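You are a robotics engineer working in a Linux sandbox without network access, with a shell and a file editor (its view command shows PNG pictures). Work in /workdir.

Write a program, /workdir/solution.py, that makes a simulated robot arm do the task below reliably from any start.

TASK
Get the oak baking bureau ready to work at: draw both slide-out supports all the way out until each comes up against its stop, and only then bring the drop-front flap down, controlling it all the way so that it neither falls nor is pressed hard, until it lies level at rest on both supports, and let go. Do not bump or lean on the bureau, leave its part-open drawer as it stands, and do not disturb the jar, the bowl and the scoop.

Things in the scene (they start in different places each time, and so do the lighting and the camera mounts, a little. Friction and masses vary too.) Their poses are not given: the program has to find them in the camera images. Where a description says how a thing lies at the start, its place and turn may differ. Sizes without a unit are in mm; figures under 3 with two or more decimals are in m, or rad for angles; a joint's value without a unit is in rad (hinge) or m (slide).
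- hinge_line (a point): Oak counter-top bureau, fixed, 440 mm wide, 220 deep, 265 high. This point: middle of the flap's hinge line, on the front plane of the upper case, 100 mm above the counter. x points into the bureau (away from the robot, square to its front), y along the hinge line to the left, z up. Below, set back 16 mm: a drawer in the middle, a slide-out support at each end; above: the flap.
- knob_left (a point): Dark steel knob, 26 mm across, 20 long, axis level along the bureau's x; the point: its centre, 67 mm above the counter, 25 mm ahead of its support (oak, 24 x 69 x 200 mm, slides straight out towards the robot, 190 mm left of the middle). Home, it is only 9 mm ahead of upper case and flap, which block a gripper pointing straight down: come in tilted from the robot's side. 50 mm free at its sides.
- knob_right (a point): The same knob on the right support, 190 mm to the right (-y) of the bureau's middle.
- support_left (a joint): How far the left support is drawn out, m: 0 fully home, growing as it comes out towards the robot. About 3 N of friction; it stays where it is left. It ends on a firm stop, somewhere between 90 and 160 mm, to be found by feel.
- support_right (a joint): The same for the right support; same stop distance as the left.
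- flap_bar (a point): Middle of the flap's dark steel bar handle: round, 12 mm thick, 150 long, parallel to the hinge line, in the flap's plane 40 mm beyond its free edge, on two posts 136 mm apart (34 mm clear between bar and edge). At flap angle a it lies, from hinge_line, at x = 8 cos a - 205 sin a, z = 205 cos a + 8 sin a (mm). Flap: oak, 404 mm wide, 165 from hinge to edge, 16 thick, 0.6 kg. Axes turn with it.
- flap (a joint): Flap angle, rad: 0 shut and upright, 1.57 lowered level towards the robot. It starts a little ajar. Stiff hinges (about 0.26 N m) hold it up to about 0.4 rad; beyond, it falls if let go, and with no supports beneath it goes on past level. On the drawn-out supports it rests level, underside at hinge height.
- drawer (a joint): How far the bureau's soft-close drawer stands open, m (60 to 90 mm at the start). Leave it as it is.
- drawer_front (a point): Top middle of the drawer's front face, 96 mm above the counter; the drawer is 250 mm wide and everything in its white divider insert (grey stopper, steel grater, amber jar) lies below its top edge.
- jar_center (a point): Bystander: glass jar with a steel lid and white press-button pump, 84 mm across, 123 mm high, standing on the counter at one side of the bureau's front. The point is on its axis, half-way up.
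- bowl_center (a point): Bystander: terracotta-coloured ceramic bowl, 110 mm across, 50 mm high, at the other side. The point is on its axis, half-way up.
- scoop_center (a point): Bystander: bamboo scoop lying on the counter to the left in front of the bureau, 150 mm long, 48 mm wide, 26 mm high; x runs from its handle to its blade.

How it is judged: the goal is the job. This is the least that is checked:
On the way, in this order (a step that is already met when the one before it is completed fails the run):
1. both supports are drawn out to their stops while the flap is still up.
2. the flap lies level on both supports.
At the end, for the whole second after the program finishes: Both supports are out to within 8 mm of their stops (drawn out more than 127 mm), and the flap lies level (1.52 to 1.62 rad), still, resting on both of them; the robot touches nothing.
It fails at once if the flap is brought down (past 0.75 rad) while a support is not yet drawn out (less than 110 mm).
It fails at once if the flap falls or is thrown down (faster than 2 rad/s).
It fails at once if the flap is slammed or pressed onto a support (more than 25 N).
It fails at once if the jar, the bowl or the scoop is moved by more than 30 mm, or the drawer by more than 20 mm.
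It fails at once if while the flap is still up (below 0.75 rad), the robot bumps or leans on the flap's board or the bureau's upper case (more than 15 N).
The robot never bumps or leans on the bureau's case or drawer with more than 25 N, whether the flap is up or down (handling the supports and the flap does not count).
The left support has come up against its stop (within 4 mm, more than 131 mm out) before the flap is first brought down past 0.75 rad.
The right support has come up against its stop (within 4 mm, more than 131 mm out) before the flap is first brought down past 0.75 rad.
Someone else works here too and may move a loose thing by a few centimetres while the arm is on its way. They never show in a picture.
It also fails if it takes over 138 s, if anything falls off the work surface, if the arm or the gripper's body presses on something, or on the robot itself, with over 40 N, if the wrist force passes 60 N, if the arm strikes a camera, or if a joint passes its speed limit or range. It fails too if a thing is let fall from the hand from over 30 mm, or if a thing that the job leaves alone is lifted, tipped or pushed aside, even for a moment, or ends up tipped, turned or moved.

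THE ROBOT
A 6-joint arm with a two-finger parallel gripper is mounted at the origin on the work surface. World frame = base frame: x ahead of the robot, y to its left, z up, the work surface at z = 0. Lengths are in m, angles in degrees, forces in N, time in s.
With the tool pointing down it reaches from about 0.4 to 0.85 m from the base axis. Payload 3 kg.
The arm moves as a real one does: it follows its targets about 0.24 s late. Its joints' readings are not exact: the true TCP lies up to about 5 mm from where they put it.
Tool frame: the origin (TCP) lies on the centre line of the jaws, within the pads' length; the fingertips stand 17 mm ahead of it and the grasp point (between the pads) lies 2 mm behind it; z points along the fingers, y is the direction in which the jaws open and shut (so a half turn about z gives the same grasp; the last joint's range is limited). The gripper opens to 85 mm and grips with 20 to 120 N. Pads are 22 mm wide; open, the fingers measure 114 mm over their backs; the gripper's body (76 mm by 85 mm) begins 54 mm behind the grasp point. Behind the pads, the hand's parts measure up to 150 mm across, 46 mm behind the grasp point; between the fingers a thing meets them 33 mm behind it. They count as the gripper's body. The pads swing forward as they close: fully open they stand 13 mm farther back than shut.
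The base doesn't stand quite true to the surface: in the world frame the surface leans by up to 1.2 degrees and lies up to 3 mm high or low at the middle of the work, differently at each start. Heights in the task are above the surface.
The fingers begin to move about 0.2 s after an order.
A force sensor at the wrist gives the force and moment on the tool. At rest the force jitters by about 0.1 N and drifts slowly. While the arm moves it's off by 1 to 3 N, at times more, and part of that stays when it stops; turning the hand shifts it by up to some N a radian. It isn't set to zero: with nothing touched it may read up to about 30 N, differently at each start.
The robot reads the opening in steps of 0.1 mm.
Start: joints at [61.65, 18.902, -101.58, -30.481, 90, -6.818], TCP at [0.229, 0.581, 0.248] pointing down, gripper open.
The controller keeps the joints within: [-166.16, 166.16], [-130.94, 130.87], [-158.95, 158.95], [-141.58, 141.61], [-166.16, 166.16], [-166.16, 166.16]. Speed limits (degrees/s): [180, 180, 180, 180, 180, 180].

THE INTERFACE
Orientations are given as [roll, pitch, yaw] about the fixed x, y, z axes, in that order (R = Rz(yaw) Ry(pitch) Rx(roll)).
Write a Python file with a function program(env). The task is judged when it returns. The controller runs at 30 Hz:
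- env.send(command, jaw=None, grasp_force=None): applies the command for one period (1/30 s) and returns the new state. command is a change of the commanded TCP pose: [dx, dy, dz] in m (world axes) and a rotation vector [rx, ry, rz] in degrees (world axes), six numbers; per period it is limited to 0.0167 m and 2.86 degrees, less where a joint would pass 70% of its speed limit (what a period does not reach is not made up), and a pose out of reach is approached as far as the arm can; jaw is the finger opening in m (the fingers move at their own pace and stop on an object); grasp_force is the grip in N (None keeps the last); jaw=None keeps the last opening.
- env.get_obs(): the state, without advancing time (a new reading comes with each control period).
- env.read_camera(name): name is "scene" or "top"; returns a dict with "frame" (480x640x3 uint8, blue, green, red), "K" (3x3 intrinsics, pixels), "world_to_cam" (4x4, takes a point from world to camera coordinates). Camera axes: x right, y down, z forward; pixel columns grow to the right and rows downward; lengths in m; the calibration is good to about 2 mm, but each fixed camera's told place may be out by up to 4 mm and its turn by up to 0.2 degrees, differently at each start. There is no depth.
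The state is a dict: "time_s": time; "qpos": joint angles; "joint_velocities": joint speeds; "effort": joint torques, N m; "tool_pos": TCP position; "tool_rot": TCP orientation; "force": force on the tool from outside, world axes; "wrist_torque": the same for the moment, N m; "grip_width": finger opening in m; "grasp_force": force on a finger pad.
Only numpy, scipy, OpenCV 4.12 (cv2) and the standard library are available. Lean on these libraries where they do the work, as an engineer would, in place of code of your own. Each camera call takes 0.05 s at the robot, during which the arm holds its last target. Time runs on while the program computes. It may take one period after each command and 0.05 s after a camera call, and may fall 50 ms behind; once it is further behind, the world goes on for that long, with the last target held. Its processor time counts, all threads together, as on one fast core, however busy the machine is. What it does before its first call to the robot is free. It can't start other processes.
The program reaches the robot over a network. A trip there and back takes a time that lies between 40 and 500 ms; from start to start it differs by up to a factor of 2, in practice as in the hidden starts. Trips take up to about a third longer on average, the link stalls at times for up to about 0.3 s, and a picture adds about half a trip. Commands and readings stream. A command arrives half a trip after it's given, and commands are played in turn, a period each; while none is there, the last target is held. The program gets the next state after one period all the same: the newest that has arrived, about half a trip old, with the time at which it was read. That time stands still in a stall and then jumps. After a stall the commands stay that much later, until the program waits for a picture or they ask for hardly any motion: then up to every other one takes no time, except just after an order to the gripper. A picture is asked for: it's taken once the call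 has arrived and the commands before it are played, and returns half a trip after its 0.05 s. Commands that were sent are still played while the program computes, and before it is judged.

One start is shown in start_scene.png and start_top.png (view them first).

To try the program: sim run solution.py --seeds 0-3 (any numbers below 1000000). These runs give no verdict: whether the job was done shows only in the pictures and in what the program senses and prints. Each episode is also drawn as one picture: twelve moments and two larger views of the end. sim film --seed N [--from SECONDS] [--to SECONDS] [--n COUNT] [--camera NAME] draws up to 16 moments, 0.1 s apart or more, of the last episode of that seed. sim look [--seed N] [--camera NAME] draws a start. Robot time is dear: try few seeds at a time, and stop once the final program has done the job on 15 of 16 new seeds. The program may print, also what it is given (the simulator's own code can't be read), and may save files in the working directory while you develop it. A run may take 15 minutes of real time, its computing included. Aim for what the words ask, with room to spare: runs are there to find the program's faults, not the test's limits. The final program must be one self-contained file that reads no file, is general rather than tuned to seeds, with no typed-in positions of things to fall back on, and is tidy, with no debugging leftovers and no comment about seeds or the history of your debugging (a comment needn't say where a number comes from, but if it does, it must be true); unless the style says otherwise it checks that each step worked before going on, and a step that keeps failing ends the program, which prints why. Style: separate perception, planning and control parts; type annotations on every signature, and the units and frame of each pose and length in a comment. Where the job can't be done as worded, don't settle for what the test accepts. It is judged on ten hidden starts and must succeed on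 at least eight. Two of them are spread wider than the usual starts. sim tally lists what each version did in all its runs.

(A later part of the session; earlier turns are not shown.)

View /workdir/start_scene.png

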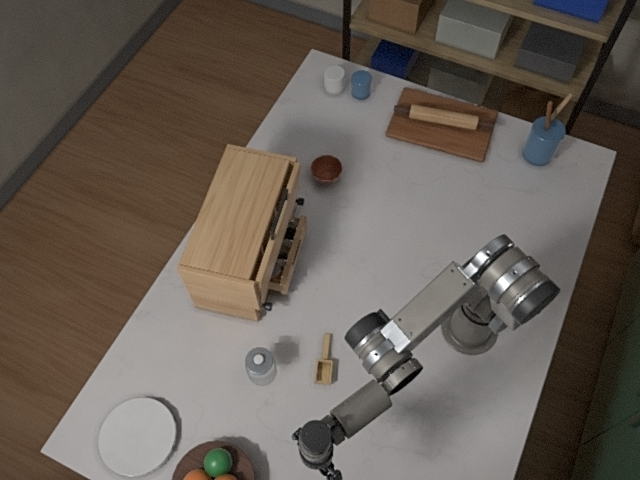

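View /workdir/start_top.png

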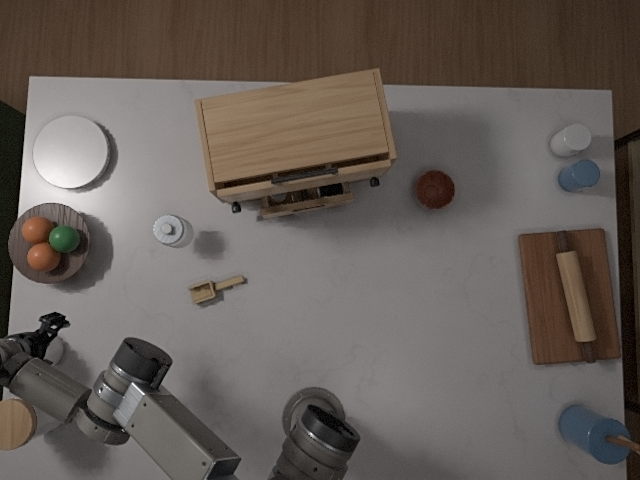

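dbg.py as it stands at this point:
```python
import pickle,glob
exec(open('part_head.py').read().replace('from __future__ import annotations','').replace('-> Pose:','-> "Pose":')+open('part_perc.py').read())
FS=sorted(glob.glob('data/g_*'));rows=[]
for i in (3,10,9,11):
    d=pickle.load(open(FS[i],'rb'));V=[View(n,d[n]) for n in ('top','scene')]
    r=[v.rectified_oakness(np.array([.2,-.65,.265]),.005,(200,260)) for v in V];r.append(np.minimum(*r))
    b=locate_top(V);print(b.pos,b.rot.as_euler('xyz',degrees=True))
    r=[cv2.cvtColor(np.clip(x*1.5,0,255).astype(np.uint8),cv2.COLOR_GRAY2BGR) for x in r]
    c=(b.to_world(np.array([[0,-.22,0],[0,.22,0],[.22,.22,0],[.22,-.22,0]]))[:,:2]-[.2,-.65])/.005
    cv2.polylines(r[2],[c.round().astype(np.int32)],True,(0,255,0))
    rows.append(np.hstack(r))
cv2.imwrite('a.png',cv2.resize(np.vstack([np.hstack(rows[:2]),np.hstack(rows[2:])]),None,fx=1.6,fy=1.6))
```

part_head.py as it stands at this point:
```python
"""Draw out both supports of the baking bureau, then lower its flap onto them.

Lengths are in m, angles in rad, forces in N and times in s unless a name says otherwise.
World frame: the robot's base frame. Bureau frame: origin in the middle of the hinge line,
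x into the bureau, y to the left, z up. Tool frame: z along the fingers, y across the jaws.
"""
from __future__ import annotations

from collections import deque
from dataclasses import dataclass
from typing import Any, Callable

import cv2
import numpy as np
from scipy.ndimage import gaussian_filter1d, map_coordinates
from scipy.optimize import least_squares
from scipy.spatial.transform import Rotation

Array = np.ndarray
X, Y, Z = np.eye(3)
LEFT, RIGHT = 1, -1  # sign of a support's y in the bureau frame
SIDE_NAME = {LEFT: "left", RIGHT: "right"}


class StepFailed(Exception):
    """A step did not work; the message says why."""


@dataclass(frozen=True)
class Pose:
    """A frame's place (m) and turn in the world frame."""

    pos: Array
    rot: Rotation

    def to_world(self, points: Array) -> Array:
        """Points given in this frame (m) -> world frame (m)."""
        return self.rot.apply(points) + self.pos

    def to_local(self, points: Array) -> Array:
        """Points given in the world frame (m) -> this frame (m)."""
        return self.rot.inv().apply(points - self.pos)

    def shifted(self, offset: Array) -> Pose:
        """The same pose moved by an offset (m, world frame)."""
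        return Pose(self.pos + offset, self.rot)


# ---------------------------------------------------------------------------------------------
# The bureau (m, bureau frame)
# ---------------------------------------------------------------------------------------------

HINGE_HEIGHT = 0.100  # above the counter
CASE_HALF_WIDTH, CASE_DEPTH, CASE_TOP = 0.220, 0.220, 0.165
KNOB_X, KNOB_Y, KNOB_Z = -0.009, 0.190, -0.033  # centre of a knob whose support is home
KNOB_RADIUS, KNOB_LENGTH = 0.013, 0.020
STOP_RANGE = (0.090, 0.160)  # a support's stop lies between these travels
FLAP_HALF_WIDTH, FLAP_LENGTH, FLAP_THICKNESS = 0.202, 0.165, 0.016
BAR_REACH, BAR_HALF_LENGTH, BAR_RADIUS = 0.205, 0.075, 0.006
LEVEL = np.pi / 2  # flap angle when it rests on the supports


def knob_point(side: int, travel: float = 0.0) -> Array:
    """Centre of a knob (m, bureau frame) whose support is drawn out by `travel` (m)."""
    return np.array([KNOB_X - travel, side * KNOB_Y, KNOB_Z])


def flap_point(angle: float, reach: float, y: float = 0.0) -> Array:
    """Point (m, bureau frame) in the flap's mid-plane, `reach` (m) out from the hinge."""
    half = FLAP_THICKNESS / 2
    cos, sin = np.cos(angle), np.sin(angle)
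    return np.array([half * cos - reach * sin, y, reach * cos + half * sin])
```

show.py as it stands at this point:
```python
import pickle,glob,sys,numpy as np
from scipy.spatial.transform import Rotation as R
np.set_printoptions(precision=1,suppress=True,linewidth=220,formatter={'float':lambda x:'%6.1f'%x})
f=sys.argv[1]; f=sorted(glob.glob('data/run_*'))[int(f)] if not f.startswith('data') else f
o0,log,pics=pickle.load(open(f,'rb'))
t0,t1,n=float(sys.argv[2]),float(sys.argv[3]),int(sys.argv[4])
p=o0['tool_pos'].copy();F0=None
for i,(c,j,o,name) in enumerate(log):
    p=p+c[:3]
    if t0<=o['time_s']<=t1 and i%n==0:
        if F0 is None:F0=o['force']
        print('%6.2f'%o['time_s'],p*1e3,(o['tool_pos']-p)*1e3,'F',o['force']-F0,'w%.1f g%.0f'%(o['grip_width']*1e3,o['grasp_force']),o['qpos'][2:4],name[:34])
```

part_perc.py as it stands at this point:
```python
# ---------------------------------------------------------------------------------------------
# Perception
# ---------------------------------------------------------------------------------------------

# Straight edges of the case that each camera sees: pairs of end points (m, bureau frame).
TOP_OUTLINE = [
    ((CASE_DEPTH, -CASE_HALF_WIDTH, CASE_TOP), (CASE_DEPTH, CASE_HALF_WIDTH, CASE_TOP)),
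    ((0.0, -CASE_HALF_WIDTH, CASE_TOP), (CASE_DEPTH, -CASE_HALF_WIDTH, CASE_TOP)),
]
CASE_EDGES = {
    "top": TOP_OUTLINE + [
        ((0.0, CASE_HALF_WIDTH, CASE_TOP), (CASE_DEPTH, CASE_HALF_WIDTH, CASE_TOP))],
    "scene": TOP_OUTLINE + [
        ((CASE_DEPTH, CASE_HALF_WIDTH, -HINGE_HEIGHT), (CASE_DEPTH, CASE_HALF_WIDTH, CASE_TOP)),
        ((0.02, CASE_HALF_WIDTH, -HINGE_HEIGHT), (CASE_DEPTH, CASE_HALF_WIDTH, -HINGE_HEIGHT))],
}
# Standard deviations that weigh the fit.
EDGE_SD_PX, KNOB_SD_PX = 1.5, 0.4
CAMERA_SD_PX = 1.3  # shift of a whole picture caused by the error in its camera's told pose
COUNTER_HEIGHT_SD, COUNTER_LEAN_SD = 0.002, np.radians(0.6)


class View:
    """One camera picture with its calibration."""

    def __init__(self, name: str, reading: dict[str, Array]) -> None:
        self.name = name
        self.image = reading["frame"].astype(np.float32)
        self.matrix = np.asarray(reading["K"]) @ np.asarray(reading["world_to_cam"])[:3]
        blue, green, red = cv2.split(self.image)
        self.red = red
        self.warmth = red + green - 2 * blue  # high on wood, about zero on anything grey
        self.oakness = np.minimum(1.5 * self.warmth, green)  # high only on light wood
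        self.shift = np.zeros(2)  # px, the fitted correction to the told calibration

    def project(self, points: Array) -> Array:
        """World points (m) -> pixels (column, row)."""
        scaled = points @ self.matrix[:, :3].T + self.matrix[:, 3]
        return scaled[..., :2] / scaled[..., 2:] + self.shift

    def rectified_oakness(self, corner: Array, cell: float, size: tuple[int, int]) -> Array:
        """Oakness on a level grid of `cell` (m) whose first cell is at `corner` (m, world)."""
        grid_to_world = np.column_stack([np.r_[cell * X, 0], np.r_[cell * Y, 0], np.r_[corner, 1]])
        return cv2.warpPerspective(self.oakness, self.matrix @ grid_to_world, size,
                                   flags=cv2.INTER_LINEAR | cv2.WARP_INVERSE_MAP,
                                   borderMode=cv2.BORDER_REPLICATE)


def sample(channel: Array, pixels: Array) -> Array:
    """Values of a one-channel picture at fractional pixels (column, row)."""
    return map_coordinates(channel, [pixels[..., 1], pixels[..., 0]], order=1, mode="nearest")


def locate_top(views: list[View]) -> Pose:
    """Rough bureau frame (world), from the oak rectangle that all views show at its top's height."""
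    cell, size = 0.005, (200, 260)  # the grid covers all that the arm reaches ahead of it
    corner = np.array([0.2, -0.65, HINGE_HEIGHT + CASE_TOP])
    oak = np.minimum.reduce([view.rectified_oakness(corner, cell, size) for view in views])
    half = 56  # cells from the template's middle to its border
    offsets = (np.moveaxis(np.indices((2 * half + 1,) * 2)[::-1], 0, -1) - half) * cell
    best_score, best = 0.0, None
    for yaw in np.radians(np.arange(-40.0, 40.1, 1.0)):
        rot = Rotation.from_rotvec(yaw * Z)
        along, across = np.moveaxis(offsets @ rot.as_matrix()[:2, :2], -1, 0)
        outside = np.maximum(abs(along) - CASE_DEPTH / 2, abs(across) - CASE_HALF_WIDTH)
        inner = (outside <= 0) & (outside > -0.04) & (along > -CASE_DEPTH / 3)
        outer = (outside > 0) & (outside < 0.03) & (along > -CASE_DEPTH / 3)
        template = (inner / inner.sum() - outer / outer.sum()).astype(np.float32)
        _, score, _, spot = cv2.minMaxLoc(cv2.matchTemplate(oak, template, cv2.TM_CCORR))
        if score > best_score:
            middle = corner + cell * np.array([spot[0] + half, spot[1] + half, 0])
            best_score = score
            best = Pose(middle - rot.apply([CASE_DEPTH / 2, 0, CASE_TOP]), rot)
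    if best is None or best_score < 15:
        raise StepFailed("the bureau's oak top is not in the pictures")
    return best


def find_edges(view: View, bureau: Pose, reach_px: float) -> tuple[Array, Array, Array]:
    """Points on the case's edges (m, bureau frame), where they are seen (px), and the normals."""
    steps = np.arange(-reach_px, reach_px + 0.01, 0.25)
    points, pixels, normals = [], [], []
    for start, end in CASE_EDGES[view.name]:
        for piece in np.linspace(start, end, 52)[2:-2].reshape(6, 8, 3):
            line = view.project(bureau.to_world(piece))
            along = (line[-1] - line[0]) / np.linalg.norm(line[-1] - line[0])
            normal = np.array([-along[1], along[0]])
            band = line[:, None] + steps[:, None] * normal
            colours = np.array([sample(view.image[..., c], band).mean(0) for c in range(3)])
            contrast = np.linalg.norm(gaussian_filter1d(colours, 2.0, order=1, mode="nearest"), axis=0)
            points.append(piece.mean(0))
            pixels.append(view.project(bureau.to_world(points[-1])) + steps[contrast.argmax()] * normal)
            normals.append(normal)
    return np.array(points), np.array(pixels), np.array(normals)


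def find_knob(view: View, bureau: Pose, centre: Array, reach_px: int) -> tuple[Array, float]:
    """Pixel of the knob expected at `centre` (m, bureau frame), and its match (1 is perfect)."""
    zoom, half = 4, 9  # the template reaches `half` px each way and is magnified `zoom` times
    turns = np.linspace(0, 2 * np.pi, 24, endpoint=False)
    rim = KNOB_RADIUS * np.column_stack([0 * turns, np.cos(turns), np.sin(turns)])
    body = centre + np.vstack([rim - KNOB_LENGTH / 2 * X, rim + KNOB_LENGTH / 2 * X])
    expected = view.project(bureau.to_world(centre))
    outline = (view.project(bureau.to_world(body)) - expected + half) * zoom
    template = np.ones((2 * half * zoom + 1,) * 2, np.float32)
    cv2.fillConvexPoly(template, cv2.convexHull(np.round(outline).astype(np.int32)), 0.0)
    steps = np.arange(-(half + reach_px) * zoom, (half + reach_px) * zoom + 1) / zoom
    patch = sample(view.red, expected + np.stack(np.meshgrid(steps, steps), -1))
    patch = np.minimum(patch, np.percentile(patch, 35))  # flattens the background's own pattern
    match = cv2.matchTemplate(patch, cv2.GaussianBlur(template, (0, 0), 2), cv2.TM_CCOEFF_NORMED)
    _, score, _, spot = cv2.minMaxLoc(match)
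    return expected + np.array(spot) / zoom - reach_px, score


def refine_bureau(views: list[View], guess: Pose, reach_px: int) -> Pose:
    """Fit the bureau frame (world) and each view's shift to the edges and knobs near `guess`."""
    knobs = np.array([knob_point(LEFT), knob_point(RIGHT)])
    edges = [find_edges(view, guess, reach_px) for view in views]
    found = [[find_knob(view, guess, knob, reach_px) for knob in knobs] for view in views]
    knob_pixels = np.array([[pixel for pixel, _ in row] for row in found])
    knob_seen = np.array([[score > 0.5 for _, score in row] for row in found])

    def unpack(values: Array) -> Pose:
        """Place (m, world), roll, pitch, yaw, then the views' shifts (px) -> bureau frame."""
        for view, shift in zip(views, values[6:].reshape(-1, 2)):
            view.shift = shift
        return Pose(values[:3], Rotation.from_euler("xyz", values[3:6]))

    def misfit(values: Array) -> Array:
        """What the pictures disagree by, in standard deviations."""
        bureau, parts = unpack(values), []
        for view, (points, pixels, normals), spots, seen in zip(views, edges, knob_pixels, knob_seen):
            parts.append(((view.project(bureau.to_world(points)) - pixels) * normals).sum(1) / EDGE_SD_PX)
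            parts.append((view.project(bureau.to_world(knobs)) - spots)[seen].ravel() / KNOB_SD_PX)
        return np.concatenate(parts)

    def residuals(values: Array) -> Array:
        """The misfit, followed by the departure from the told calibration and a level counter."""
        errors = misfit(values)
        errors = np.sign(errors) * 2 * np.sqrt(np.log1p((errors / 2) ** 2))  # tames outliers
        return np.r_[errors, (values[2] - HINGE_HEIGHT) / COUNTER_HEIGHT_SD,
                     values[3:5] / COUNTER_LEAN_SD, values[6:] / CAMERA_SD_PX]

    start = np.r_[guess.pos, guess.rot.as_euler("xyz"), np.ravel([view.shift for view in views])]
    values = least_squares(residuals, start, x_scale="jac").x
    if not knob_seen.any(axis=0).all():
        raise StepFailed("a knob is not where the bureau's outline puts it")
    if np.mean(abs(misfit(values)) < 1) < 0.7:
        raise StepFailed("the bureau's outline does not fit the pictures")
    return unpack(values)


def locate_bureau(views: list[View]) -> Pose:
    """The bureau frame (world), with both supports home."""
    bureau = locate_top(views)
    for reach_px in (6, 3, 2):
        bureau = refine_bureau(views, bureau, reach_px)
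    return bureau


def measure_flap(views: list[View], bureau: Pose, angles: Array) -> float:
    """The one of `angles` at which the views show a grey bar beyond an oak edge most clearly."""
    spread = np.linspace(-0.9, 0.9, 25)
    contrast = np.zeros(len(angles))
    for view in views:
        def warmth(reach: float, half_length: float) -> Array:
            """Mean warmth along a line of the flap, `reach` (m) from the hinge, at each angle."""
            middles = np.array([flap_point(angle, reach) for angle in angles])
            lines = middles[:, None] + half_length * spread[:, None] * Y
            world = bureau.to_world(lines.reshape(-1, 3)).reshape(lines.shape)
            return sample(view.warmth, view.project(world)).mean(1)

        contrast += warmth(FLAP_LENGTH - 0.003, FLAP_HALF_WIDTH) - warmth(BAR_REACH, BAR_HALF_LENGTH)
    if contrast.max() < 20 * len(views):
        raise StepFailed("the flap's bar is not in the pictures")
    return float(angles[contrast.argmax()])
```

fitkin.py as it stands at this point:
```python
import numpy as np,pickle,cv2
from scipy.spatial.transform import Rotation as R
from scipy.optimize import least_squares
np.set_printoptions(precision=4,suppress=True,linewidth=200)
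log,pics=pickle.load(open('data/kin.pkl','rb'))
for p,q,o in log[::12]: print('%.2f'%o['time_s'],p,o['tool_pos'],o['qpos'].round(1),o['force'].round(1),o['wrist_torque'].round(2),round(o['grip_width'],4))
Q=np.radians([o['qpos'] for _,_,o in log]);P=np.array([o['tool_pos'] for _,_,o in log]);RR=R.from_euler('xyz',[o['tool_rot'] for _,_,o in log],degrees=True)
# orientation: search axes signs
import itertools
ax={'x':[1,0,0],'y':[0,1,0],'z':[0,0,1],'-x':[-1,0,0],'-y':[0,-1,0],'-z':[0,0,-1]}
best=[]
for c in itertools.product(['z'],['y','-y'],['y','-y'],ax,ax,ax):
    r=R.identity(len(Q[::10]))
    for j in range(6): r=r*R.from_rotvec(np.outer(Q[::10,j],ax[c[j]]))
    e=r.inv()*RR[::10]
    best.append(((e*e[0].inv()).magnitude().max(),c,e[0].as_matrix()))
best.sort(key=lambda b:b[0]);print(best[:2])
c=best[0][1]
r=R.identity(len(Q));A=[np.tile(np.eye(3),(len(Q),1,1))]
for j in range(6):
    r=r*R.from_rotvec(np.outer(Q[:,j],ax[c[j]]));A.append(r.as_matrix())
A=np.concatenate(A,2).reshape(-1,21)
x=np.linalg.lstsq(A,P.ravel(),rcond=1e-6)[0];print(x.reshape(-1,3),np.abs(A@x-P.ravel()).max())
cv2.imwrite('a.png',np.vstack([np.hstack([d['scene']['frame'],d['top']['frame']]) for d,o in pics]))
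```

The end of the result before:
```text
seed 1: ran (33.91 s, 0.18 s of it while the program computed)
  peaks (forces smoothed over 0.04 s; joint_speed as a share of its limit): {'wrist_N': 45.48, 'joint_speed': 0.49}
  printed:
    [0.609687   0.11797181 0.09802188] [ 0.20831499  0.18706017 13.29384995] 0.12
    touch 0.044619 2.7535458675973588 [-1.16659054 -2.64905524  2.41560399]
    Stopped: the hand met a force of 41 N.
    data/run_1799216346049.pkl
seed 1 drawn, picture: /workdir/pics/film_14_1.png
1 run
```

```bash
cd /workdir; python3 show.py -1 7 16 4; python3 show.py -1 16 29 12;python3 show.py -1 29 40 3
```

```bash
cd /workdir; cat > ov.py <<'E'
import pickle,glob,sys
exec(open('part_head.py').read().replace('from __future__ import annotations','').replace('-> Pose:','-> "Pose":')+open('part_perc.py').read())
o0,log,pics=pickle.load(open(sorted(glob.glob('data/run_*'))[int(sys.argv[1])],'rb'))
V=[View(n,r) for _,n,r in pics[:2]];b=locate_bureau(V);sh={v.name:v.shift for v in V}
tiles=[]
for i,n,r in pics[2:]:
    v=View(n,r);v.shift=sh[n];o=log[i-1][2];T=Pose(o['tool_pos'],Rotation.from_euler('xyz',o['tool_rot'],degrees=True));w=o['grip_width']
    c=np.round(v.project(T.pos)).astype(int)-45;z=8
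    im=cv2.resize(r['frame'][c[1]:c[1]+90,c[0]:c[0]+90],None,fx=z,fy=z,interpolation=cv2.INTER_CUBIC)
    im=np.clip(255*(im/255.)**.7,0,255).astype(np.uint8)
    for s in (1,-1):
        P=np.array([[x,s*(w/2+y),zz] for x in(-.011,.011) for y in(0,.008) for zz in(.012,-.025)])
        h=cv2.convexHull(np.round((v.project(T.to_world(P))-c+.5)*z).astype(np.int32));cv2.polylines(im,[h],True,(0,255,0))
    tiles.append(im)
cv2.imwrite('a.png',np.vstack([np.hstack(tiles[i:i+2]) for i in range(0,len(tiles),2)]))
E
python3 ov.py -1
```

View /workdir/a.png

```text
  7.12 [ 550.1  300.5   71.5] [  -8.1    0.2   10.2] F [   0.0    0.0    0.0] w58.0 g0 [-115.9 -131.4] move<reach_for<draw_support
  7.24 [ 551.0  300.5   70.5] [  -6.3    0.2    8.1] F [   0.4   -1.3   -0.9] w58.0 g0 [-115.2 -131.3] move<reach_for<draw_support
  7.39 [ 551.2  300.5   70.3] [  -3.8    0.2    5.3] F [   0.3   -1.5   -0.4] w58.0 g0 [-114.5 -131.1] settle<reach_for<draw_support
  7.52 [ 551.2  300.5   70.3] [  -2.1    0.2    3.2] F [   0.2   -0.8   -0.1] w58.0 g0 [-114.0 -131.0] settle<reach_for<draw_support
  7.65 [ 551.2  300.5   70.3] [  -0.8    0.1    1.8] F [   0.6   -1.1   -0.4] w58.0 g0 [-113.7 -130.9] settle<reach_for<draw_support
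  7.78 [ 551.2  300.5   70.3] [  -0.2    0.1    1.0] F [   0.7   -1.1   -0.1] w58.0 g0 [-113.5 -130.9] settle<reach_for<draw_support
  7.92 [ 551.2  300.5   70.3] [   0.1    0.2    0.7] F [   0.7   -1.0   -0.2] w58.0 g0 [-113.4 -130.9] settle<reach_for<draw_support
  8.05 [ 551.2  300.5   70.3] [   0.2    0.2    0.6] F [   0.8   -0.7   -0.2] w58.0 g0 [-113.4 -130.9] centre<draw_support
  8.18 [ 551.2  300.5   70.3] [   0.2    0.2    0.6] F [   1.0   -0.9   -0.1] w58.0 g0 [-113.4 -130.8] centre<draw_support
  8.32 [ 551.2  300.5   70.3] [   0.2    0.2    0.6] F [   0.7   -0.9   -0.2] w58.0 g0 [-113.4 -130.8] centre<draw_support
  8.45 [ 551.2  300.5   70.3] [   0.2    0.1    0.6] F [   0.9   -0.8   -0.2] w57.8 g0 [-113.4 -130.8] centre<draw_support
  8.59 [ 551.2  300.5   70.3] [   0.2    0.1    0.6] F [   0.9   -0.9   -0.1] w56.4 g0 [-113.4 -130.8] centre<draw_support
  8.72 [ 551.2  300.5   70.3] [   0.2    0.2    0.6] F [   0.9   -0.8   -0.1] w55.0 g0 [-113.4 -130.8] centre<draw_support
  8.85 [ 551.2  300.5   70.3] [   0.2    0.2    0.6] F [   0.9   -0.8   -0.2] w53.9 g0 [-113.4 -130.8] centre<draw_support
  8.98 [ 551.2  300.5   70.3] [   0.2    0.2    0.6] F [   0.7   -0.8   -0.1] w53.4 g0 [-113.4 -130.8] centre<draw_support
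  9.12 [ 551.2  300.5   70.3] [   0.2    0.2    0.6] F [   0.8   -0.9   -0.0] w52.1 g0 [-113.4 -130.8] centre<draw_support
  9.25 [ 551.2  300.5   70.3] [   0.2    0.1    0.6] F [   1.0   -0.8   -0.1] w50.9 g0 [-113.4 -130.8] centre<draw_support
  9.38 [ 551.2  300.5   70.3] [   0.2    0.2    0.6] F [   0.7   -0.9   -0.1] w49.9 g0 [-113.4 -130.8] centre<draw_support
  9.53 [ 551.2  300.5   70.3] [   0.2    0.1    0.6] F [   0.8   -1.0   -0.1] w48.9 g0 [-113.4 -130.8] centre<draw_support
  9.65 [ 551.2  300.5   70.3] [   0.2    0.1    0.6] F [   0.9   -0.9   -0.1] w47.7 g0 [-113.4 -130.8] centre<draw_support
  9.78 [ 551.2  300.5   70.3] [   0.2    0.1    0.6] F [   0.9   -0.9   -0.1] w46.4 g0 [-113.4 -130.8] centre<draw_support
  9.93 [ 551.2  300.5   70.3] [   0.2    0.1    0.6] F [   0.7   -0.8    0.0] w45.6 g0 [-113.4 -130.8] centre<draw_support
 10.05 [ 551.2  300.5   70.3] [   0.4   -0.1    0.6] F [   0.4   -3.6    3.1] w44.6 g1 [-113.4 -130.9] centre<draw_support
 10.19 [ 551.9  297.7   70.8] [  -0.0    2.2    0.1] F [  -0.1   -8.5   10.1] w43.2 g5 [-113.4 -130.9] move<centre<draw_support
 10.32 [ 553.2  291.9   72.1] [  -1.2    7.6   -1.0] F [   0.9  -12.4   17.6] w42.1 g7 [-113.4 -130.9] move<centre<draw_support
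 10.45 [ 553.3  291.6   72.2] [  -1.1    7.6   -1.1] F [   0.7  -11.8   17.0] w41.4 g7 [-113.4 -130.9] settle<centre<draw_support
 10.58 [ 553.3  291.6   72.2] [  -0.9    7.4   -1.4] F [   0.7    0.1    0.1] w45.6 g0 [-113.4 -130.8] settle<centre<draw_support
 10.72 [ 553.3  291.6   72.2] [   0.9    4.4   -1.6] F [   1.5   -0.5   -0.7] w45.6 g0 [-113.4 -130.9] settle<centre<draw_support
 10.85 [ 553.3  291.6   72.2] [   0.7    1.9   -1.2] F [   0.6   -0.3   -0.1] w45.6 g0 [-113.6 -131.2] settle<centre<draw_support
 10.98 [ 553.3  291.6   72.2] [   0.3    0.7   -1.2] F [   1.0   -0.8   -0.3] w45.6 g0 [-113.8 -131.4] settle<centre<draw_support
 11.12 [ 553.3  291.6   72.2] [   0.0    0.2   -1.2] F [   1.1   -0.6   -0.5] w45.6 g0 [-113.9 -131.5] settle<centre<draw_support
 11.26 [ 553.3  291.6   72.2] [  -0.1    0.0   -1.2] F [   1.1   -0.6   -0.5] w45.6 g0 [-113.9 -131.5] settle<centre<draw_support
 11.39 [ 553.3  291.6   72.2] [  -0.2   -0.0   -1.2] F [   1.2   -0.7   -0.7] w45.6 g0 [-114.0 -131.5] grip<draw_support
 11.52 [ 553.3  291.6   72.2] [  -0.1    0.0   -0.6] F [   1.2   -1.1   -0.6] w45.6 g0 [-114.0 -131.5] grip<draw_support
 11.66 [ 553.3  291.6   72.2] [   0.2    0.1    0.1] F [   0.9   -1.0   -0.6] w45.6 g0 [-114.0 -131.5] grip<draw_support
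 11.79 [ 553.3  291.6   72.2] [   0.2    0.1    0.4] F [   1.0   -0.8   -0.8] w44.8 g0 [-114.0 -131.5] grip<draw_support
 11.93 [ 553.3  291.6   72.2] [   0.2    0.2    0.5] F [   0.9   -0.9   -0.7] w42.8 g0 [-114.0 -131.5] grip<draw_support
 12.05 [ 553.3  291.6   72.2] [   0.3    0.2    0.5] F [   0.9   -1.0   -0.8] w40.9 g0 [-114.0 -131.5] grip<draw_support
 12.18 [ 553.3  291.6   72.2] [   0.3    0.2    0.5] F [   0.9   -1.0   -0.8] w38.9 g0 [-114.0 -131.5] grip<draw_support
 12.32 [ 553.3  291.6   72.2] [   0.3    0.2    0.5] F [   0.9   -0.9   -0.7] w36.8 g0 [-114.0 -131.5] grip<draw_support
 12.45 [ 553.3  291.6   72.2] [   0.3    0.2    0.5] F [   1.0   -1.0   -0.6] w34.9 g0 [-114.0 -131.5] grip<draw_support
 12.58 [ 553.3  291.6   72.2] [   0.3    0.2    0.5] F [   0.9   -0.9   -0.9] w32.9 g0 [-114.0 -131.5] grip<draw_support
 12.72 [ 553.3  291.6   72.2] [   0.3    0.2    0.9] F [   0.7   -0.8   -0.5] w30.9 g0 [-114.0 -131.6] grip<draw_support
 12.86 [ 553.3  291.6   72.2] [   0.3    0.2    0.9] F [   0.7   -0.8   -0.5] w28.8 g0 [-114.0 -131.6] grip<draw_support
 12.99 [ 553.3  291.6   72.2] [   0.3    0.2    0.9] F [   0.9   -0.8   -0.5] w26.8 g0 [-114.0 -131.6] grip<draw_support
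 13.12 [ 553.3  291.6   72.2] [   0.5   -0.2    1.0] F [  -1.3   -2.7    5.6] w25.2 g14 [-114.0 -131.6] grip<draw_support
 13.25 [ 553.3  291.6   72.2] [   0.5   -0.2    1.0] F [   0.3   -2.7    0.4] w24.9 g20 [-114.0 -131.7] grip<draw_support
 13.38 [ 553.3  291.6   72.2] [   0.5   -0.2    1.0] F [   0.3   -2.5    0.5] w24.9 g20 [-114.0 -131.7] grip<draw_support
 13.52 [ 553.3  291.6   72.2] [   0.5   -0.2    1.0] F [   0.2   -2.5    0.5] w24.9 g20 [-114.0 -131.7] grip<draw_support
 13.65 [ 553.3  291.6   72.2] [   0.5   -0.2    1.0] F [   0.4   -2.6    0.4] w24.9 g20 [-114.0 -131.7] grip<draw_support
 13.78 [ 553.3  291.6   72.2] [   0.5   -0.2    1.0] F [   0.2   -2.6    0.4] w24.9 g20 [-114.0 -131.7] grip<draw_support
 13.92 [ 553.3  291.6   72.2] [   0.5   -0.2    1.0] F [   0.3   -2.5    0.5] w24.9 g20 [-114.0 -131.7] grip<draw_support
 14.05 [ 553.3  291.6   72.2] [   0.5   -0.2    1.0] F [   0.4   -2.5    0.3] w24.9 g20 [-114.0 -131.7] grip<draw_support
 14.19 [ 553.3  291.6   72.2] [   0.5   -0.1    1.0] F [   0.2   -2.6    0.5] w24.9 g20 [-114.0 -131.7] grip<draw_support
 14.32 [ 553.3  291.6   72.2] [   0.5   -0.2    1.0] F [   0.2   -2.7    0.3] w24.9 g20 [-114.0 -131.7] grip<draw_support
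 14.45 [ 553.3  291.6   72.2] [   0.5   -0.1    1.0] F [   0.1   -2.7    0.5] w24.9 g20 [-114.0 -131.7] grip<draw_support
 14.59 [ 553.3  291.6   72.2] [   0.5   -0.1    1.0] F [   0.3   -2.6    0.4] w24.9 g20 [-114.0 -131.7] grip<draw_support
 14.72 [ 553.2  291.5   72.2] [   0.6   -0.1    1.0] F [   0.2   -2.7    0.4] w24.9 g20 [-114.0 -131.7] glide<draw_support
 14.86 [ 552.7  291.4   72.2] [   1.1    0.0    1.0] F [   0.3   -2.6    0.4] w24.9 g20 [-114.0 -131.7] glide<draw_support
 14.98 [ 551.7  291.2   72.2] [   2.0    0.2    1.0] F [   4.0   -0.7    3.1] w24.9 g20 [-114.0 -131.7] glide<draw_support
 15.12 [ 550.3  290.8   72.3] [   3.2    0.5    1.0] F [   3.3    0.5   -1.4] w24.9 g20 [-114.0 -131.7] glide<draw_support
 15.26 [ 548.6  290.4   72.3] [   4.6    0.8    1.0] F [   3.5    0.9   -4.1] w24.9 g20 [-114.1 -131.6] glide<draw_support
 15.38 [ 546.4  289.9   72.3] [   6.0    1.1    1.1] F [   4.0   -0.1   -8.2] w24.9 g20 [-114.3 -131.6] glide<draw_support
 15.52 [ 543.9  289.4   72.3] [   7.6    1.5    1.1] F [   3.2    2.0   -4.5] w24.9 g20 [-114.6 -131.5] glide<draw_support
 15.66 [ 541.1  288.7   72.3] [   9.1    1.7    1.2] F [   2.0    6.3   -4.2] w24.9 g21 [-115.0 -131.2] glide<draw_support
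 15.78 [ 537.9  288.1   72.3] [  10.6    1.9    1.2] F [   1.3    9.7   -4.0] w24.9 g21 [-115.5 -131.1] glide<draw_support
 15.92 [ 534.5  287.4   72.3] [  12.0    2.0    1.3] F [   0.6   13.9   -2.9] w24.9 g21 [-116.1 -130.8] glide<draw_support
 16.18 [ 527.0  286.0   72.3] [  14.3    2.2    1.3] F [   0.0    0.0    0.0] w24.9 g21 [-117.6 -130.1] glide<draw_support
 16.59 [ 514.8  283.7   72.5] [  16.2    2.2    1.5] F [   1.4   -4.0    1.5] w24.9 g21 [-120.2 -128.7] glide<draw_support
 16.98 [ 502.5  281.2   72.7] [  17.0    2.1    1.5] F [   1.9   -7.3    3.3] w24.9 g21 [-123.0 -127.0] glide<draw_support
 17.38 [ 491.4  278.8   72.9] [  16.1    1.6    1.7] F [   2.3   -6.9    1.4] w24.9 g21 [-125.8 -124.9] glide<draw_support
 17.79 [ 482.4  277.0   73.0] [  13.5    0.7    1.8] F [   2.6   -5.9    2.3] w24.9 g21 [-128.3 -122.7] glide<draw_support
 18.18 [ 476.5  275.9   73.2] [  10.3   -0.3    1.9] F [   2.9   -7.7    3.2] w24.9 g21 [-130.2 -120.8] glide<draw_support
 18.58 [ 474.2  275.6   73.2] [   6.0   -1.5    2.0] F [   2.6   -9.2    2.7] w24.9 g21 [-131.5 -119.3] glide<draw_support
 18.98 [ 472.7  275.4   73.3] [   4.3   -2.0    2.0] F [   3.2  -10.6    2.6] w24.9 g21 [-132.0 -118.6] feel<draw_support
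 19.38 [ 471.2  275.1   73.4] [   4.4   -1.8    1.7] F [   6.4  -21.4   13.6] w24.9 g22 [-132.3 -118.5] feel<draw_support
 19.78 [ 469.7  274.5   74.1] [   4.6   -1.5    1.0] F [   6.0  -20.6   25.1] w24.9 g23 [-132.5 -118.6] feel<draw_support
 20.18 [ 468.2  273.9   75.0] [   4.3   -1.4    0.2] F [   5.2  -18.0   21.3] w24.9 g23 [-132.8 -118.7] feel<draw_support
 20.59 [ 466.6  273.5   75.7] [   3.8   -1.4   -0.4] F [   4.9  -16.5   15.5] w24.9 g22 [-133.2 -118.8] feel<draw_support
 20.98 [ 465.1  273.0   76.1] [   3.5   -1.5   -0.8] F [   4.5  -15.4   11.1] w24.9 g22 [-133.5 -119.0] feel<draw_support
 21.38 [ 463.5  272.7   76.4] [   3.2   -1.5   -1.0] F [   4.4  -15.2    8.1] w24.9 g22 [-133.8 -119.1] feel<draw_support
 21.78 [ 462.0  272.3   76.6] [   3.1   -1.6   -1.2] F [   4.6  -15.0    6.4] w24.9 g21 [-134.1 -119.4] feel<draw_support
 22.18 [ 460.4  271.8   76.7] [   2.7   -1.4   -1.1] F [   6.1  -22.4   -0.4] w24.9 g21 [-134.5 -119.7] feel<draw_support
 22.58 [ 458.9  271.2   76.6] [   2.5   -1.2   -1.0] F [   6.1  -21.9   -2.7] w24.9 g21 [-134.8 -119.9] feel<draw_support
 22.99 [ 457.4  270.6   76.4] [   2.4   -1.0   -0.7] F [   5.7  -20.0   -7.7] w24.9 g20 [-135.1 -120.2] feel<draw_support
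 23.38 [ 455.9  270.1   76.1] [   2.3   -0.9   -0.2] F [   5.0  -18.7  -14.0] w24.9 g21 [-135.3 -120.4] feel<draw_support
 23.78 [ 454.4  269.6   75.4] [   2.2   -0.8    0.7] F [   5.2  -19.1  -24.5] w24.7 g21 [-135.6 -120.7] feel<draw_support
 24.18 [ 452.9  269.0   74.3] [   2.4   -0.6    1.8] F [   4.8  -19.1  -24.8] w24.7 g22 [-135.9 -121.1] feel<draw_support
 24.58 [ 451.3  268.5   73.4] [   2.8   -0.3    2.6] F [   5.1  -19.1  -17.3] w24.7 g23 [-136.0 -121.7] feel<draw_support
 24.98 [ 449.8  268.0   72.9] [   3.2   -0.0    3.1] F [   5.3  -19.4  -10.2] w24.7 g23 [-136.2 -122.2] feel<draw_support
 25.39 [ 448.3  267.5   72.6] [   3.5    0.2    3.3] F [   5.0  -18.9   -4.9] w24.7 g24 [-136.4 -122.7] feel<draw_support
 25.77 [ 446.8  267.0   72.5] [   3.7    0.4    3.5] F [   5.3  -18.4   -2.1] w24.7 g24 [-136.6 -123.1] feel<draw_support
 26.19 [ 445.2  266.5   72.4] [   3.7    0.4    3.4] F [   5.1  -17.8    7.8] w24.7 g25 [-136.8 -123.7] feel<draw_support
 26.59 [ 443.7  266.0   72.8] [   3.7    0.6    3.0] F [   5.3  -18.3   12.8] w24.7 g25 [-137.1 -124.1] feel<draw_support
 26.98 [ 442.2  265.5   73.2] [   3.6    0.7    2.7] F [   5.2  -17.7   11.6] w24.7 g25 [-137.3 -124.3] feel<draw_support
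 27.38 [ 440.6  265.1   73.5] [   3.4    0.7    2.4] F [   5.0  -16.7    9.9] w24.7 g25 [-137.6 -124.6] feel<draw_support
 27.78 [ 439.1  264.7   73.8] [   3.2    0.7    2.2] F [   4.5  -16.1    7.9] w24.7 g25 [-137.9 -124.8] feel<draw_support
 28.18 [ 437.6  264.2   74.0] [   3.0    0.8    2.0] F [   5.2  -17.5    9.5] w24.7 g25 [-138.2 -125.1] feel<draw_support
 28.59 [ 436.0  263.8   74.3] [   2.9    0.8    1.7] F [   5.3  -18.0    9.3] w24.7 g25 [-138.5 -125.4] feel<draw_support
 28.99 [ 434.5  263.3   74.5] [   2.8    0.9    1.6] F [   5.0  -16.2    7.0] w24.7 g25 [-138.8 -125.7] feel<draw_support
 29.08 [ 434.1  263.2   74.6] [   2.8    0.9    1.5] F [   0.0    0.0    0.0] w24.7 g25 [-138.9 -125.7] feel<draw_support
 29.18 [ 433.7  263.1   74.6] [   2.7    0.9    1.5] F [  -0.3    0.5   -0.2] w24.7 g25 [-138.9 -125.8] feel<draw_support
 29.28 [ 433.3  263.0   74.6] [   2.7    0.9    1.5] F [  -0.2    0.2   -0.2] w24.7 g25 [-139.0 -125.9] feel<draw_support
 29.38 [ 432.9  262.9   74.7] [   2.7    0.9    1.4] F [  -0.3    0.2    0.0] w24.7 g25 [-139.1 -126.0] feel<draw_support
 29.48 [ 432.6  262.8   74.7] [   2.6    0.9    1.4] F [  -0.4    0.1   -0.3] w24.7 g25 [-139.1 -126.0] feel<draw_support
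 29.59 [ 432.2  262.7   74.8] [   2.6    0.9    1.4] F [   0.3   -0.3    0.2] w24.7 g25 [-139.2 -126.1] feel<draw_support
 29.68 [ 431.8  262.6   74.8] [   2.6    0.9    1.3] F [   0.1   -0.3    0.1] w24.7 g25 [-139.3 -126.2] feel<draw_support
 29.79 [ 431.4  262.5   74.8] [   2.6    0.9    1.3] F [  -0.3   -0.5   -0.0] w24.7 g25 [-139.3 -126.2] feel<draw_support
 29.88 [ 431.0  262.4   74.9] [   2.6    0.9    1.3] F [  -0.4    0.7   -0.4] w24.7 g25 [-139.4 -126.3] feel<draw_support
 29.98 [ 430.6  262.3   74.9] [   2.5    0.9    1.2] F [  -0.4    0.7    0.0] w24.7 g25 [-139.5 -126.4] feel<draw_support
 30.08 [ 430.2  262.2   75.0] [   2.5    0.9    1.2] F [  -0.7    0.6    0.3] w24.7 g25 [-139.5 -126.5] feel<draw_support
 30.18 [ 429.8  262.1   75.0] [   2.5    0.9    1.2] F [  -1.0    0.9   -0.3] w24.7 g25 [-139.6 -126.5] feel<draw_support
 30.28 [ 429.5  262.0   75.1] [   2.5    0.9    1.1] F [  -0.6    0.9   -0.4] w24.7 g25 [-139.7 -126.6] feel<draw_support
 30.38 [ 429.1  261.9   75.1] [   2.5    0.9    1.1] F [  -0.7    1.3    0.2] w24.7 g25 [-139.7 -126.7] feel<draw_support
 30.48 [ 428.7  261.8   75.1] [   2.4    0.9    1.1] F [  -0.4    1.4   -0.1] w24.7 g25 [-139.8 -126.8] feel<draw_support
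 30.58 [ 428.3  261.8   75.2] [   2.4    0.9    1.0] F [  -0.3    1.4   -0.1] w24.7 g25 [-139.9 -126.8] feel<draw_support
 30.68 [ 427.9  261.7   75.2] [   2.4    0.9    1.0] F [  -0.5    1.8   -0.0] w24.7 g25 [-139.9 -126.9] feel<draw_support
 30.79 [ 427.5  261.6   75.3] [   2.3    0.9    1.0] F [  -0.8    1.4    0.1] w24.7 g25 [-140.0 -127.0] feel<draw_support
 30.88 [ 427.1  261.5   75.3] [   2.4    0.9    0.9] F [  -0.6    1.8    0.1] w24.7 g25 [-140.1 -127.1] feel<draw_support
 30.98 [ 426.7  261.4   75.3] [   2.3    0.9    0.9] F [  -0.4    1.4   -0.0] w24.7 g25 [-140.1 -127.1] feel<draw_support
 31.08 [ 426.3  261.3   75.4] [   2.3    0.9    0.9] F [  -0.4    1.7   -0.4] w24.7 g25 [-140.2 -127.2] feel<draw_support
 31.18 [ 426.0  261.2   75.4] [   2.3    0.9    0.8] F [  -0.6    1.9   -0.3] w24.7 g25 [-140.3 -127.3] feel<draw_support
 31.29 [ 425.6  261.1   75.5] [   2.3    0.9    0.8] F [  -0.8    1.8   -0.0] w24.7 g25 [-140.4 -127.4] feel<draw_support
 31.38 [ 425.2  261.0   75.5] [   2.3    0.9    0.8] F [  -0.8    1.4   -0.2] w24.7 g25 [-140.4 -127.4] feel<draw_support
 31.48 [ 424.8  260.9   75.5] [   2.3    0.9    0.7] F [  -0.9    2.0    0.0] w24.7 g25 [-140.5 -127.5] feel<draw_support
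 31.58 [ 424.4  260.8   75.6] [   2.2    0.9    0.7] F [  -0.9    1.7   -0.4] w24.7 g25 [-140.5 -127.6] feel<draw_support
 31.68 [ 424.0  260.8   75.6] [   2.2    0.8    0.7] F [  -1.1    2.0   -0.3] w24.7 g25 [-140.6 -127.7] feel<draw_support
 31.79 [ 423.6  260.7   75.7] [   2.2    0.8    0.6] F [  -1.2    1.9   -0.1] w24.7 g25 [-140.7 -127.7] feel<draw_support
 31.88 [ 423.2  260.6   75.7] [   2.2    0.8    0.6] F [  -1.4    2.3   -0.1] w24.7 g25 [-140.7 -127.8] feel<draw_support
 31.98 [ 422.8  260.5   75.7] [   2.4    0.8    0.6] F [   6.8    5.1   -4.4] w24.7 g24 [-140.8 -127.9] feel<draw_support
 32.09 [ 423.3  260.6   75.7] [   1.8    0.7    0.7] F [  15.4    8.4   -9.6] w24.7 g23 [-140.8 -127.9] glide<draw_support
 32.18 [ 425.1  261.1   75.7] [  -0.0    0.2    0.7] F [  22.6   11.1  -14.0] w24.7 g23 [-140.8 -128.0] glide<draw_support
 32.28 [ 425.2  261.1   75.6] [  -0.3    0.1    0.9] F [  30.4   13.8  -18.7] w24.7 g22 [-140.8 -128.0] glide<draw_support
```

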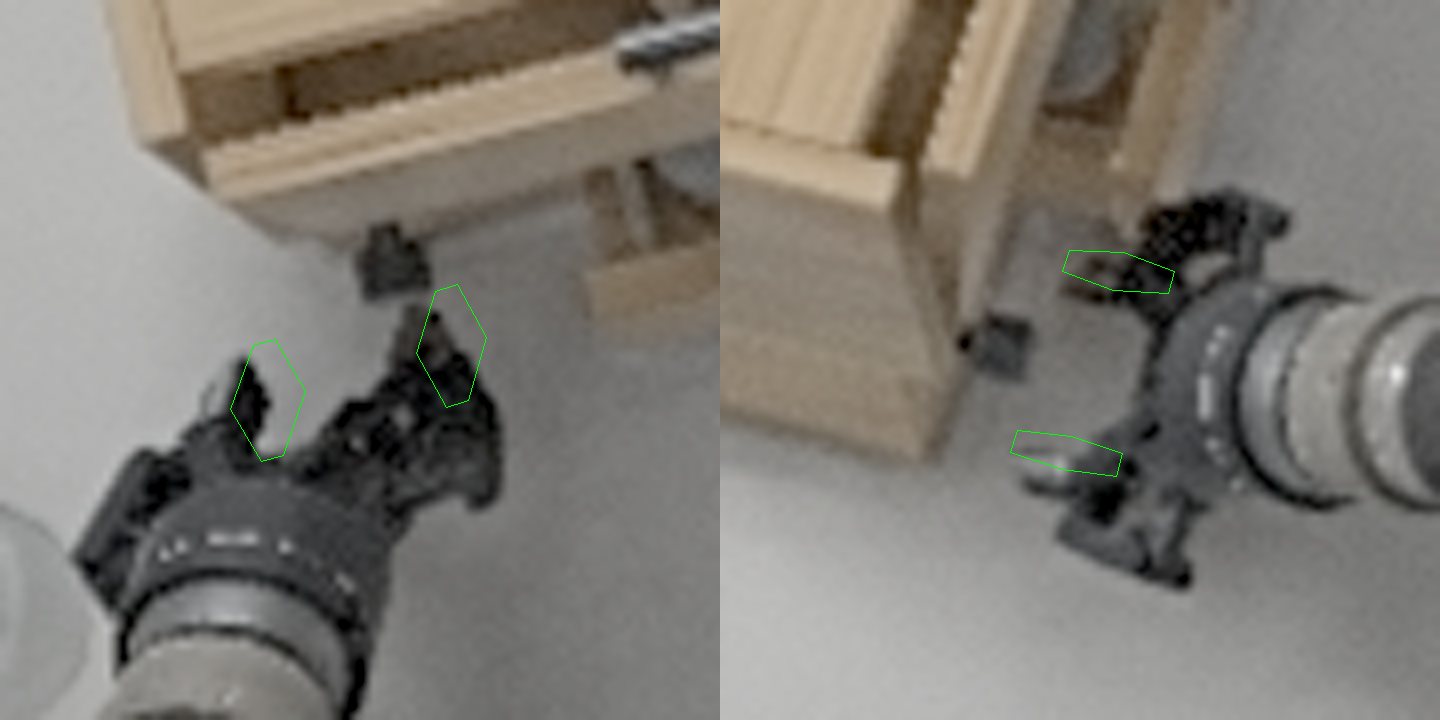

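```bash
cd /workdir; python3 - <<'E'
s=open('part_perc.py').read()
s=s.rstrip('\n')+'''


def hand_parts(opening: float) -> list[Array]:
    """The gripper at an opening (m), roughly, as convex clouds of points (m, tool frame)."""
    def link(half_width: float, radius: float, *joints: tuple[float, float]) -> Array:
        """A rounded plate around joints (y, z), reaching `half_width` each way in x."""
        return np.array([(x, y + radius * cos, z + radius * sin) for x in (-half_width, half_width)
                         for y, z in joints for cos, sin in CIRCLE])

    pad = opening / 2
    swing = np.arcsin((pad - 0.0057) / 0.0575)  # of the finger's parallel links, from the tool's z
    tip = 0.017 - 0.0575 * (1 - np.cos(swing))
    inner, outer = (pad + 0.0075, tip - 0.0445), (pad + 0.0255, tip - 0.051)
    knuckle = (0.0306 + 0.0317 * np.cos(0.58 - swing), -0.091 + 0.0317 * np.sin(0.58 - swing))
    finger = [link(0.011, 0.003, (pad + 0.003, tip - 0.003), (pad + 0.005, tip - 0.003),
                   (pad + 0.003, tip - 0.035), (pad + 0.0115, tip - 0.035)),
              link(0.012, 0.006, inner, outer),
              link(0.018, 0.006, inner, (0.0132, -0.085)),
              link(0.013, 0.006, outer, knuckle),
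              link(0.010, 0.006, knuckle, (0.0306, -0.091))]
    body = np.array([(x * cos, y * sin, z) for cos, sin in CIRCLE for x, y, z in
                     ((0.028, 0.040, -0.075), (0.038, 0.042, -0.110), (0.038, 0.038, -0.200))])
    return finger + [part * (1, -1, 1) for part in finger] + [body]


def find_hand(view: View, empty: View, tool: Pose, opening: float) -> tuple[Array, float]:
    """Pixel of the TCP expected at `tool` (world), and the match of the hand's outline.

    `empty` is the same camera's picture without the hand in it.
    """
    zoom, half, reach_px = 3, 30, 8
    expected = view.project(tool.pos)
    template = np.ones((2 * half * zoom + 1,) * 2, np.float32)
    for part in hand_parts(opening):
        outline = (view.project(tool.to_world(part)) - expected + half) * zoom
        cv2.fillConvexPoly(template, cv2.convexHull(np.round(outline).astype(np.int32)), 0.0)
    steps = np.arange(-(half + reach_px) * zoom, (half + reach_px) * zoom + 1) / zoom
    pixels = expected + np.stack(np.meshgrid(steps, steps), -1)
    dimming = (sample(view.red, pixels) + 5) / (sample(empty.red, pixels) + 5)
    patch = np.clip(dimming, 0.5, 0.85)  # the hand lies below this range, soft shadows near its top
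    match = cv2.matchTemplate(patch, cv2.GaussianBlur(template, (0, 0), 2), cv2.TM_CCOEFF_NORMED)
    _, score, _, spot = cv2.minMaxLoc(match)
    return expected + np.array(spot) / zoom - reach_px, score


'''
s=s.replace("""    turns = np.linspace(0, 2 * np.pi, 24, endpoint=False)
    rim = KNOB_RADIUS * np.column_stack([0 * turns, np.cos(turns), np.sin(turns)])
""","""    rim = KNOB_RADIUS * CIRCLE @ np.array([Y, Z])
""")
s=s.replace("# Standard deviations that","CIRCLE = np.array([(np.cos(turn), np.sin(turn)) for turn in np.arange(16) * np.pi / 8])\n# Standard deviations that")
open('part_perc.py','w').write(s)
E
cat > ov.py <<'E'
import pickle,glob,sys
exec(open('part_head.py').read().replace('from __future__ import annotations','').replace('-> Pose:','-> "Pose":')+open('part_perc.py').read())
np.set_printoptions(precision=2,suppress=True)
items=[]
for a in sys.argv[1:]:
    if a=='kin':
        d=pickle.load(open(sorted(glob.glob('data/g_*'))[2],'rb'));E={n:View(n,d[n]) for n in d}
        for dd,o in pickle.load(open('data/kin.pkl','rb'))[1][1:3]:
            for n in dd: items.append((n,dd[n],o,E[n]))
        continue
    o0,log,pics=pickle.load(open(sorted(glob.glob('data/run_*'))[int(a)],'rb'))
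    V=[View(n,r) for _,n,r in pics[:2]];b=locate_bureau(V);E={v.name:v for v in V}
    items+=[(n,r,log[i-1][2],E[n]) for i,n,r in pics[2:6]]
tiles=[]
for n,r,o,e in items:
    v=View(n,r);v.shift=e.shift;T=Pose(o['tool_pos'],Rotation.from_euler('xyz',o['tool_rot'],degrees=True));w=o['grip_width']
    px,sc=find_hand(v,e,T,w);d=px-v.project(T.pos);print(n,d,round(sc,2))
    c=np.round(v.project(T.pos)).astype(int)-48;z=5
    im=cv2.resize(r['frame'][c[1]:c[1]+96,c[0]:c[0]+96],None,fx=z,fy=z,interpolation=cv2.INTER_CUBIC)
    im=np.clip(255*(im/255.)**.7,0,255).astype(np.uint8);m=np.zeros(im.shape[:2],np.uint8)
    for P in hand_parts(w):
        cv2.fillConvexPoly(m,cv2.convexHull(np.round((v.project(T.to_world(P))+d-c+.5)*z).astype(np.int32)),1)
    cv2.drawContours(im,cv2.findContours(m,cv2.RETR_LIST,cv2.CHAIN_APPROX_NONE)[0],-1,(0,255,0))
    tiles.append(im)
while len(tiles)%4: tiles.append(0*tiles[0])
cv2.imwrite('a.png',np.vstack([np.hstack(tiles[i:i+4]) for i in range(0,len(tiles),4)]))
E
python3 ov.py kin -1
```

View /workdir/a.png

```text
scene [0.33 3.67] 0.91
top [-2.   -0.67] 0.94
scene [1.   2.33] 0.9
top [-1. -2.] 0.93
top [-3.33  1.33] 0.93
scene [-1.    2.67] 0.83
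```

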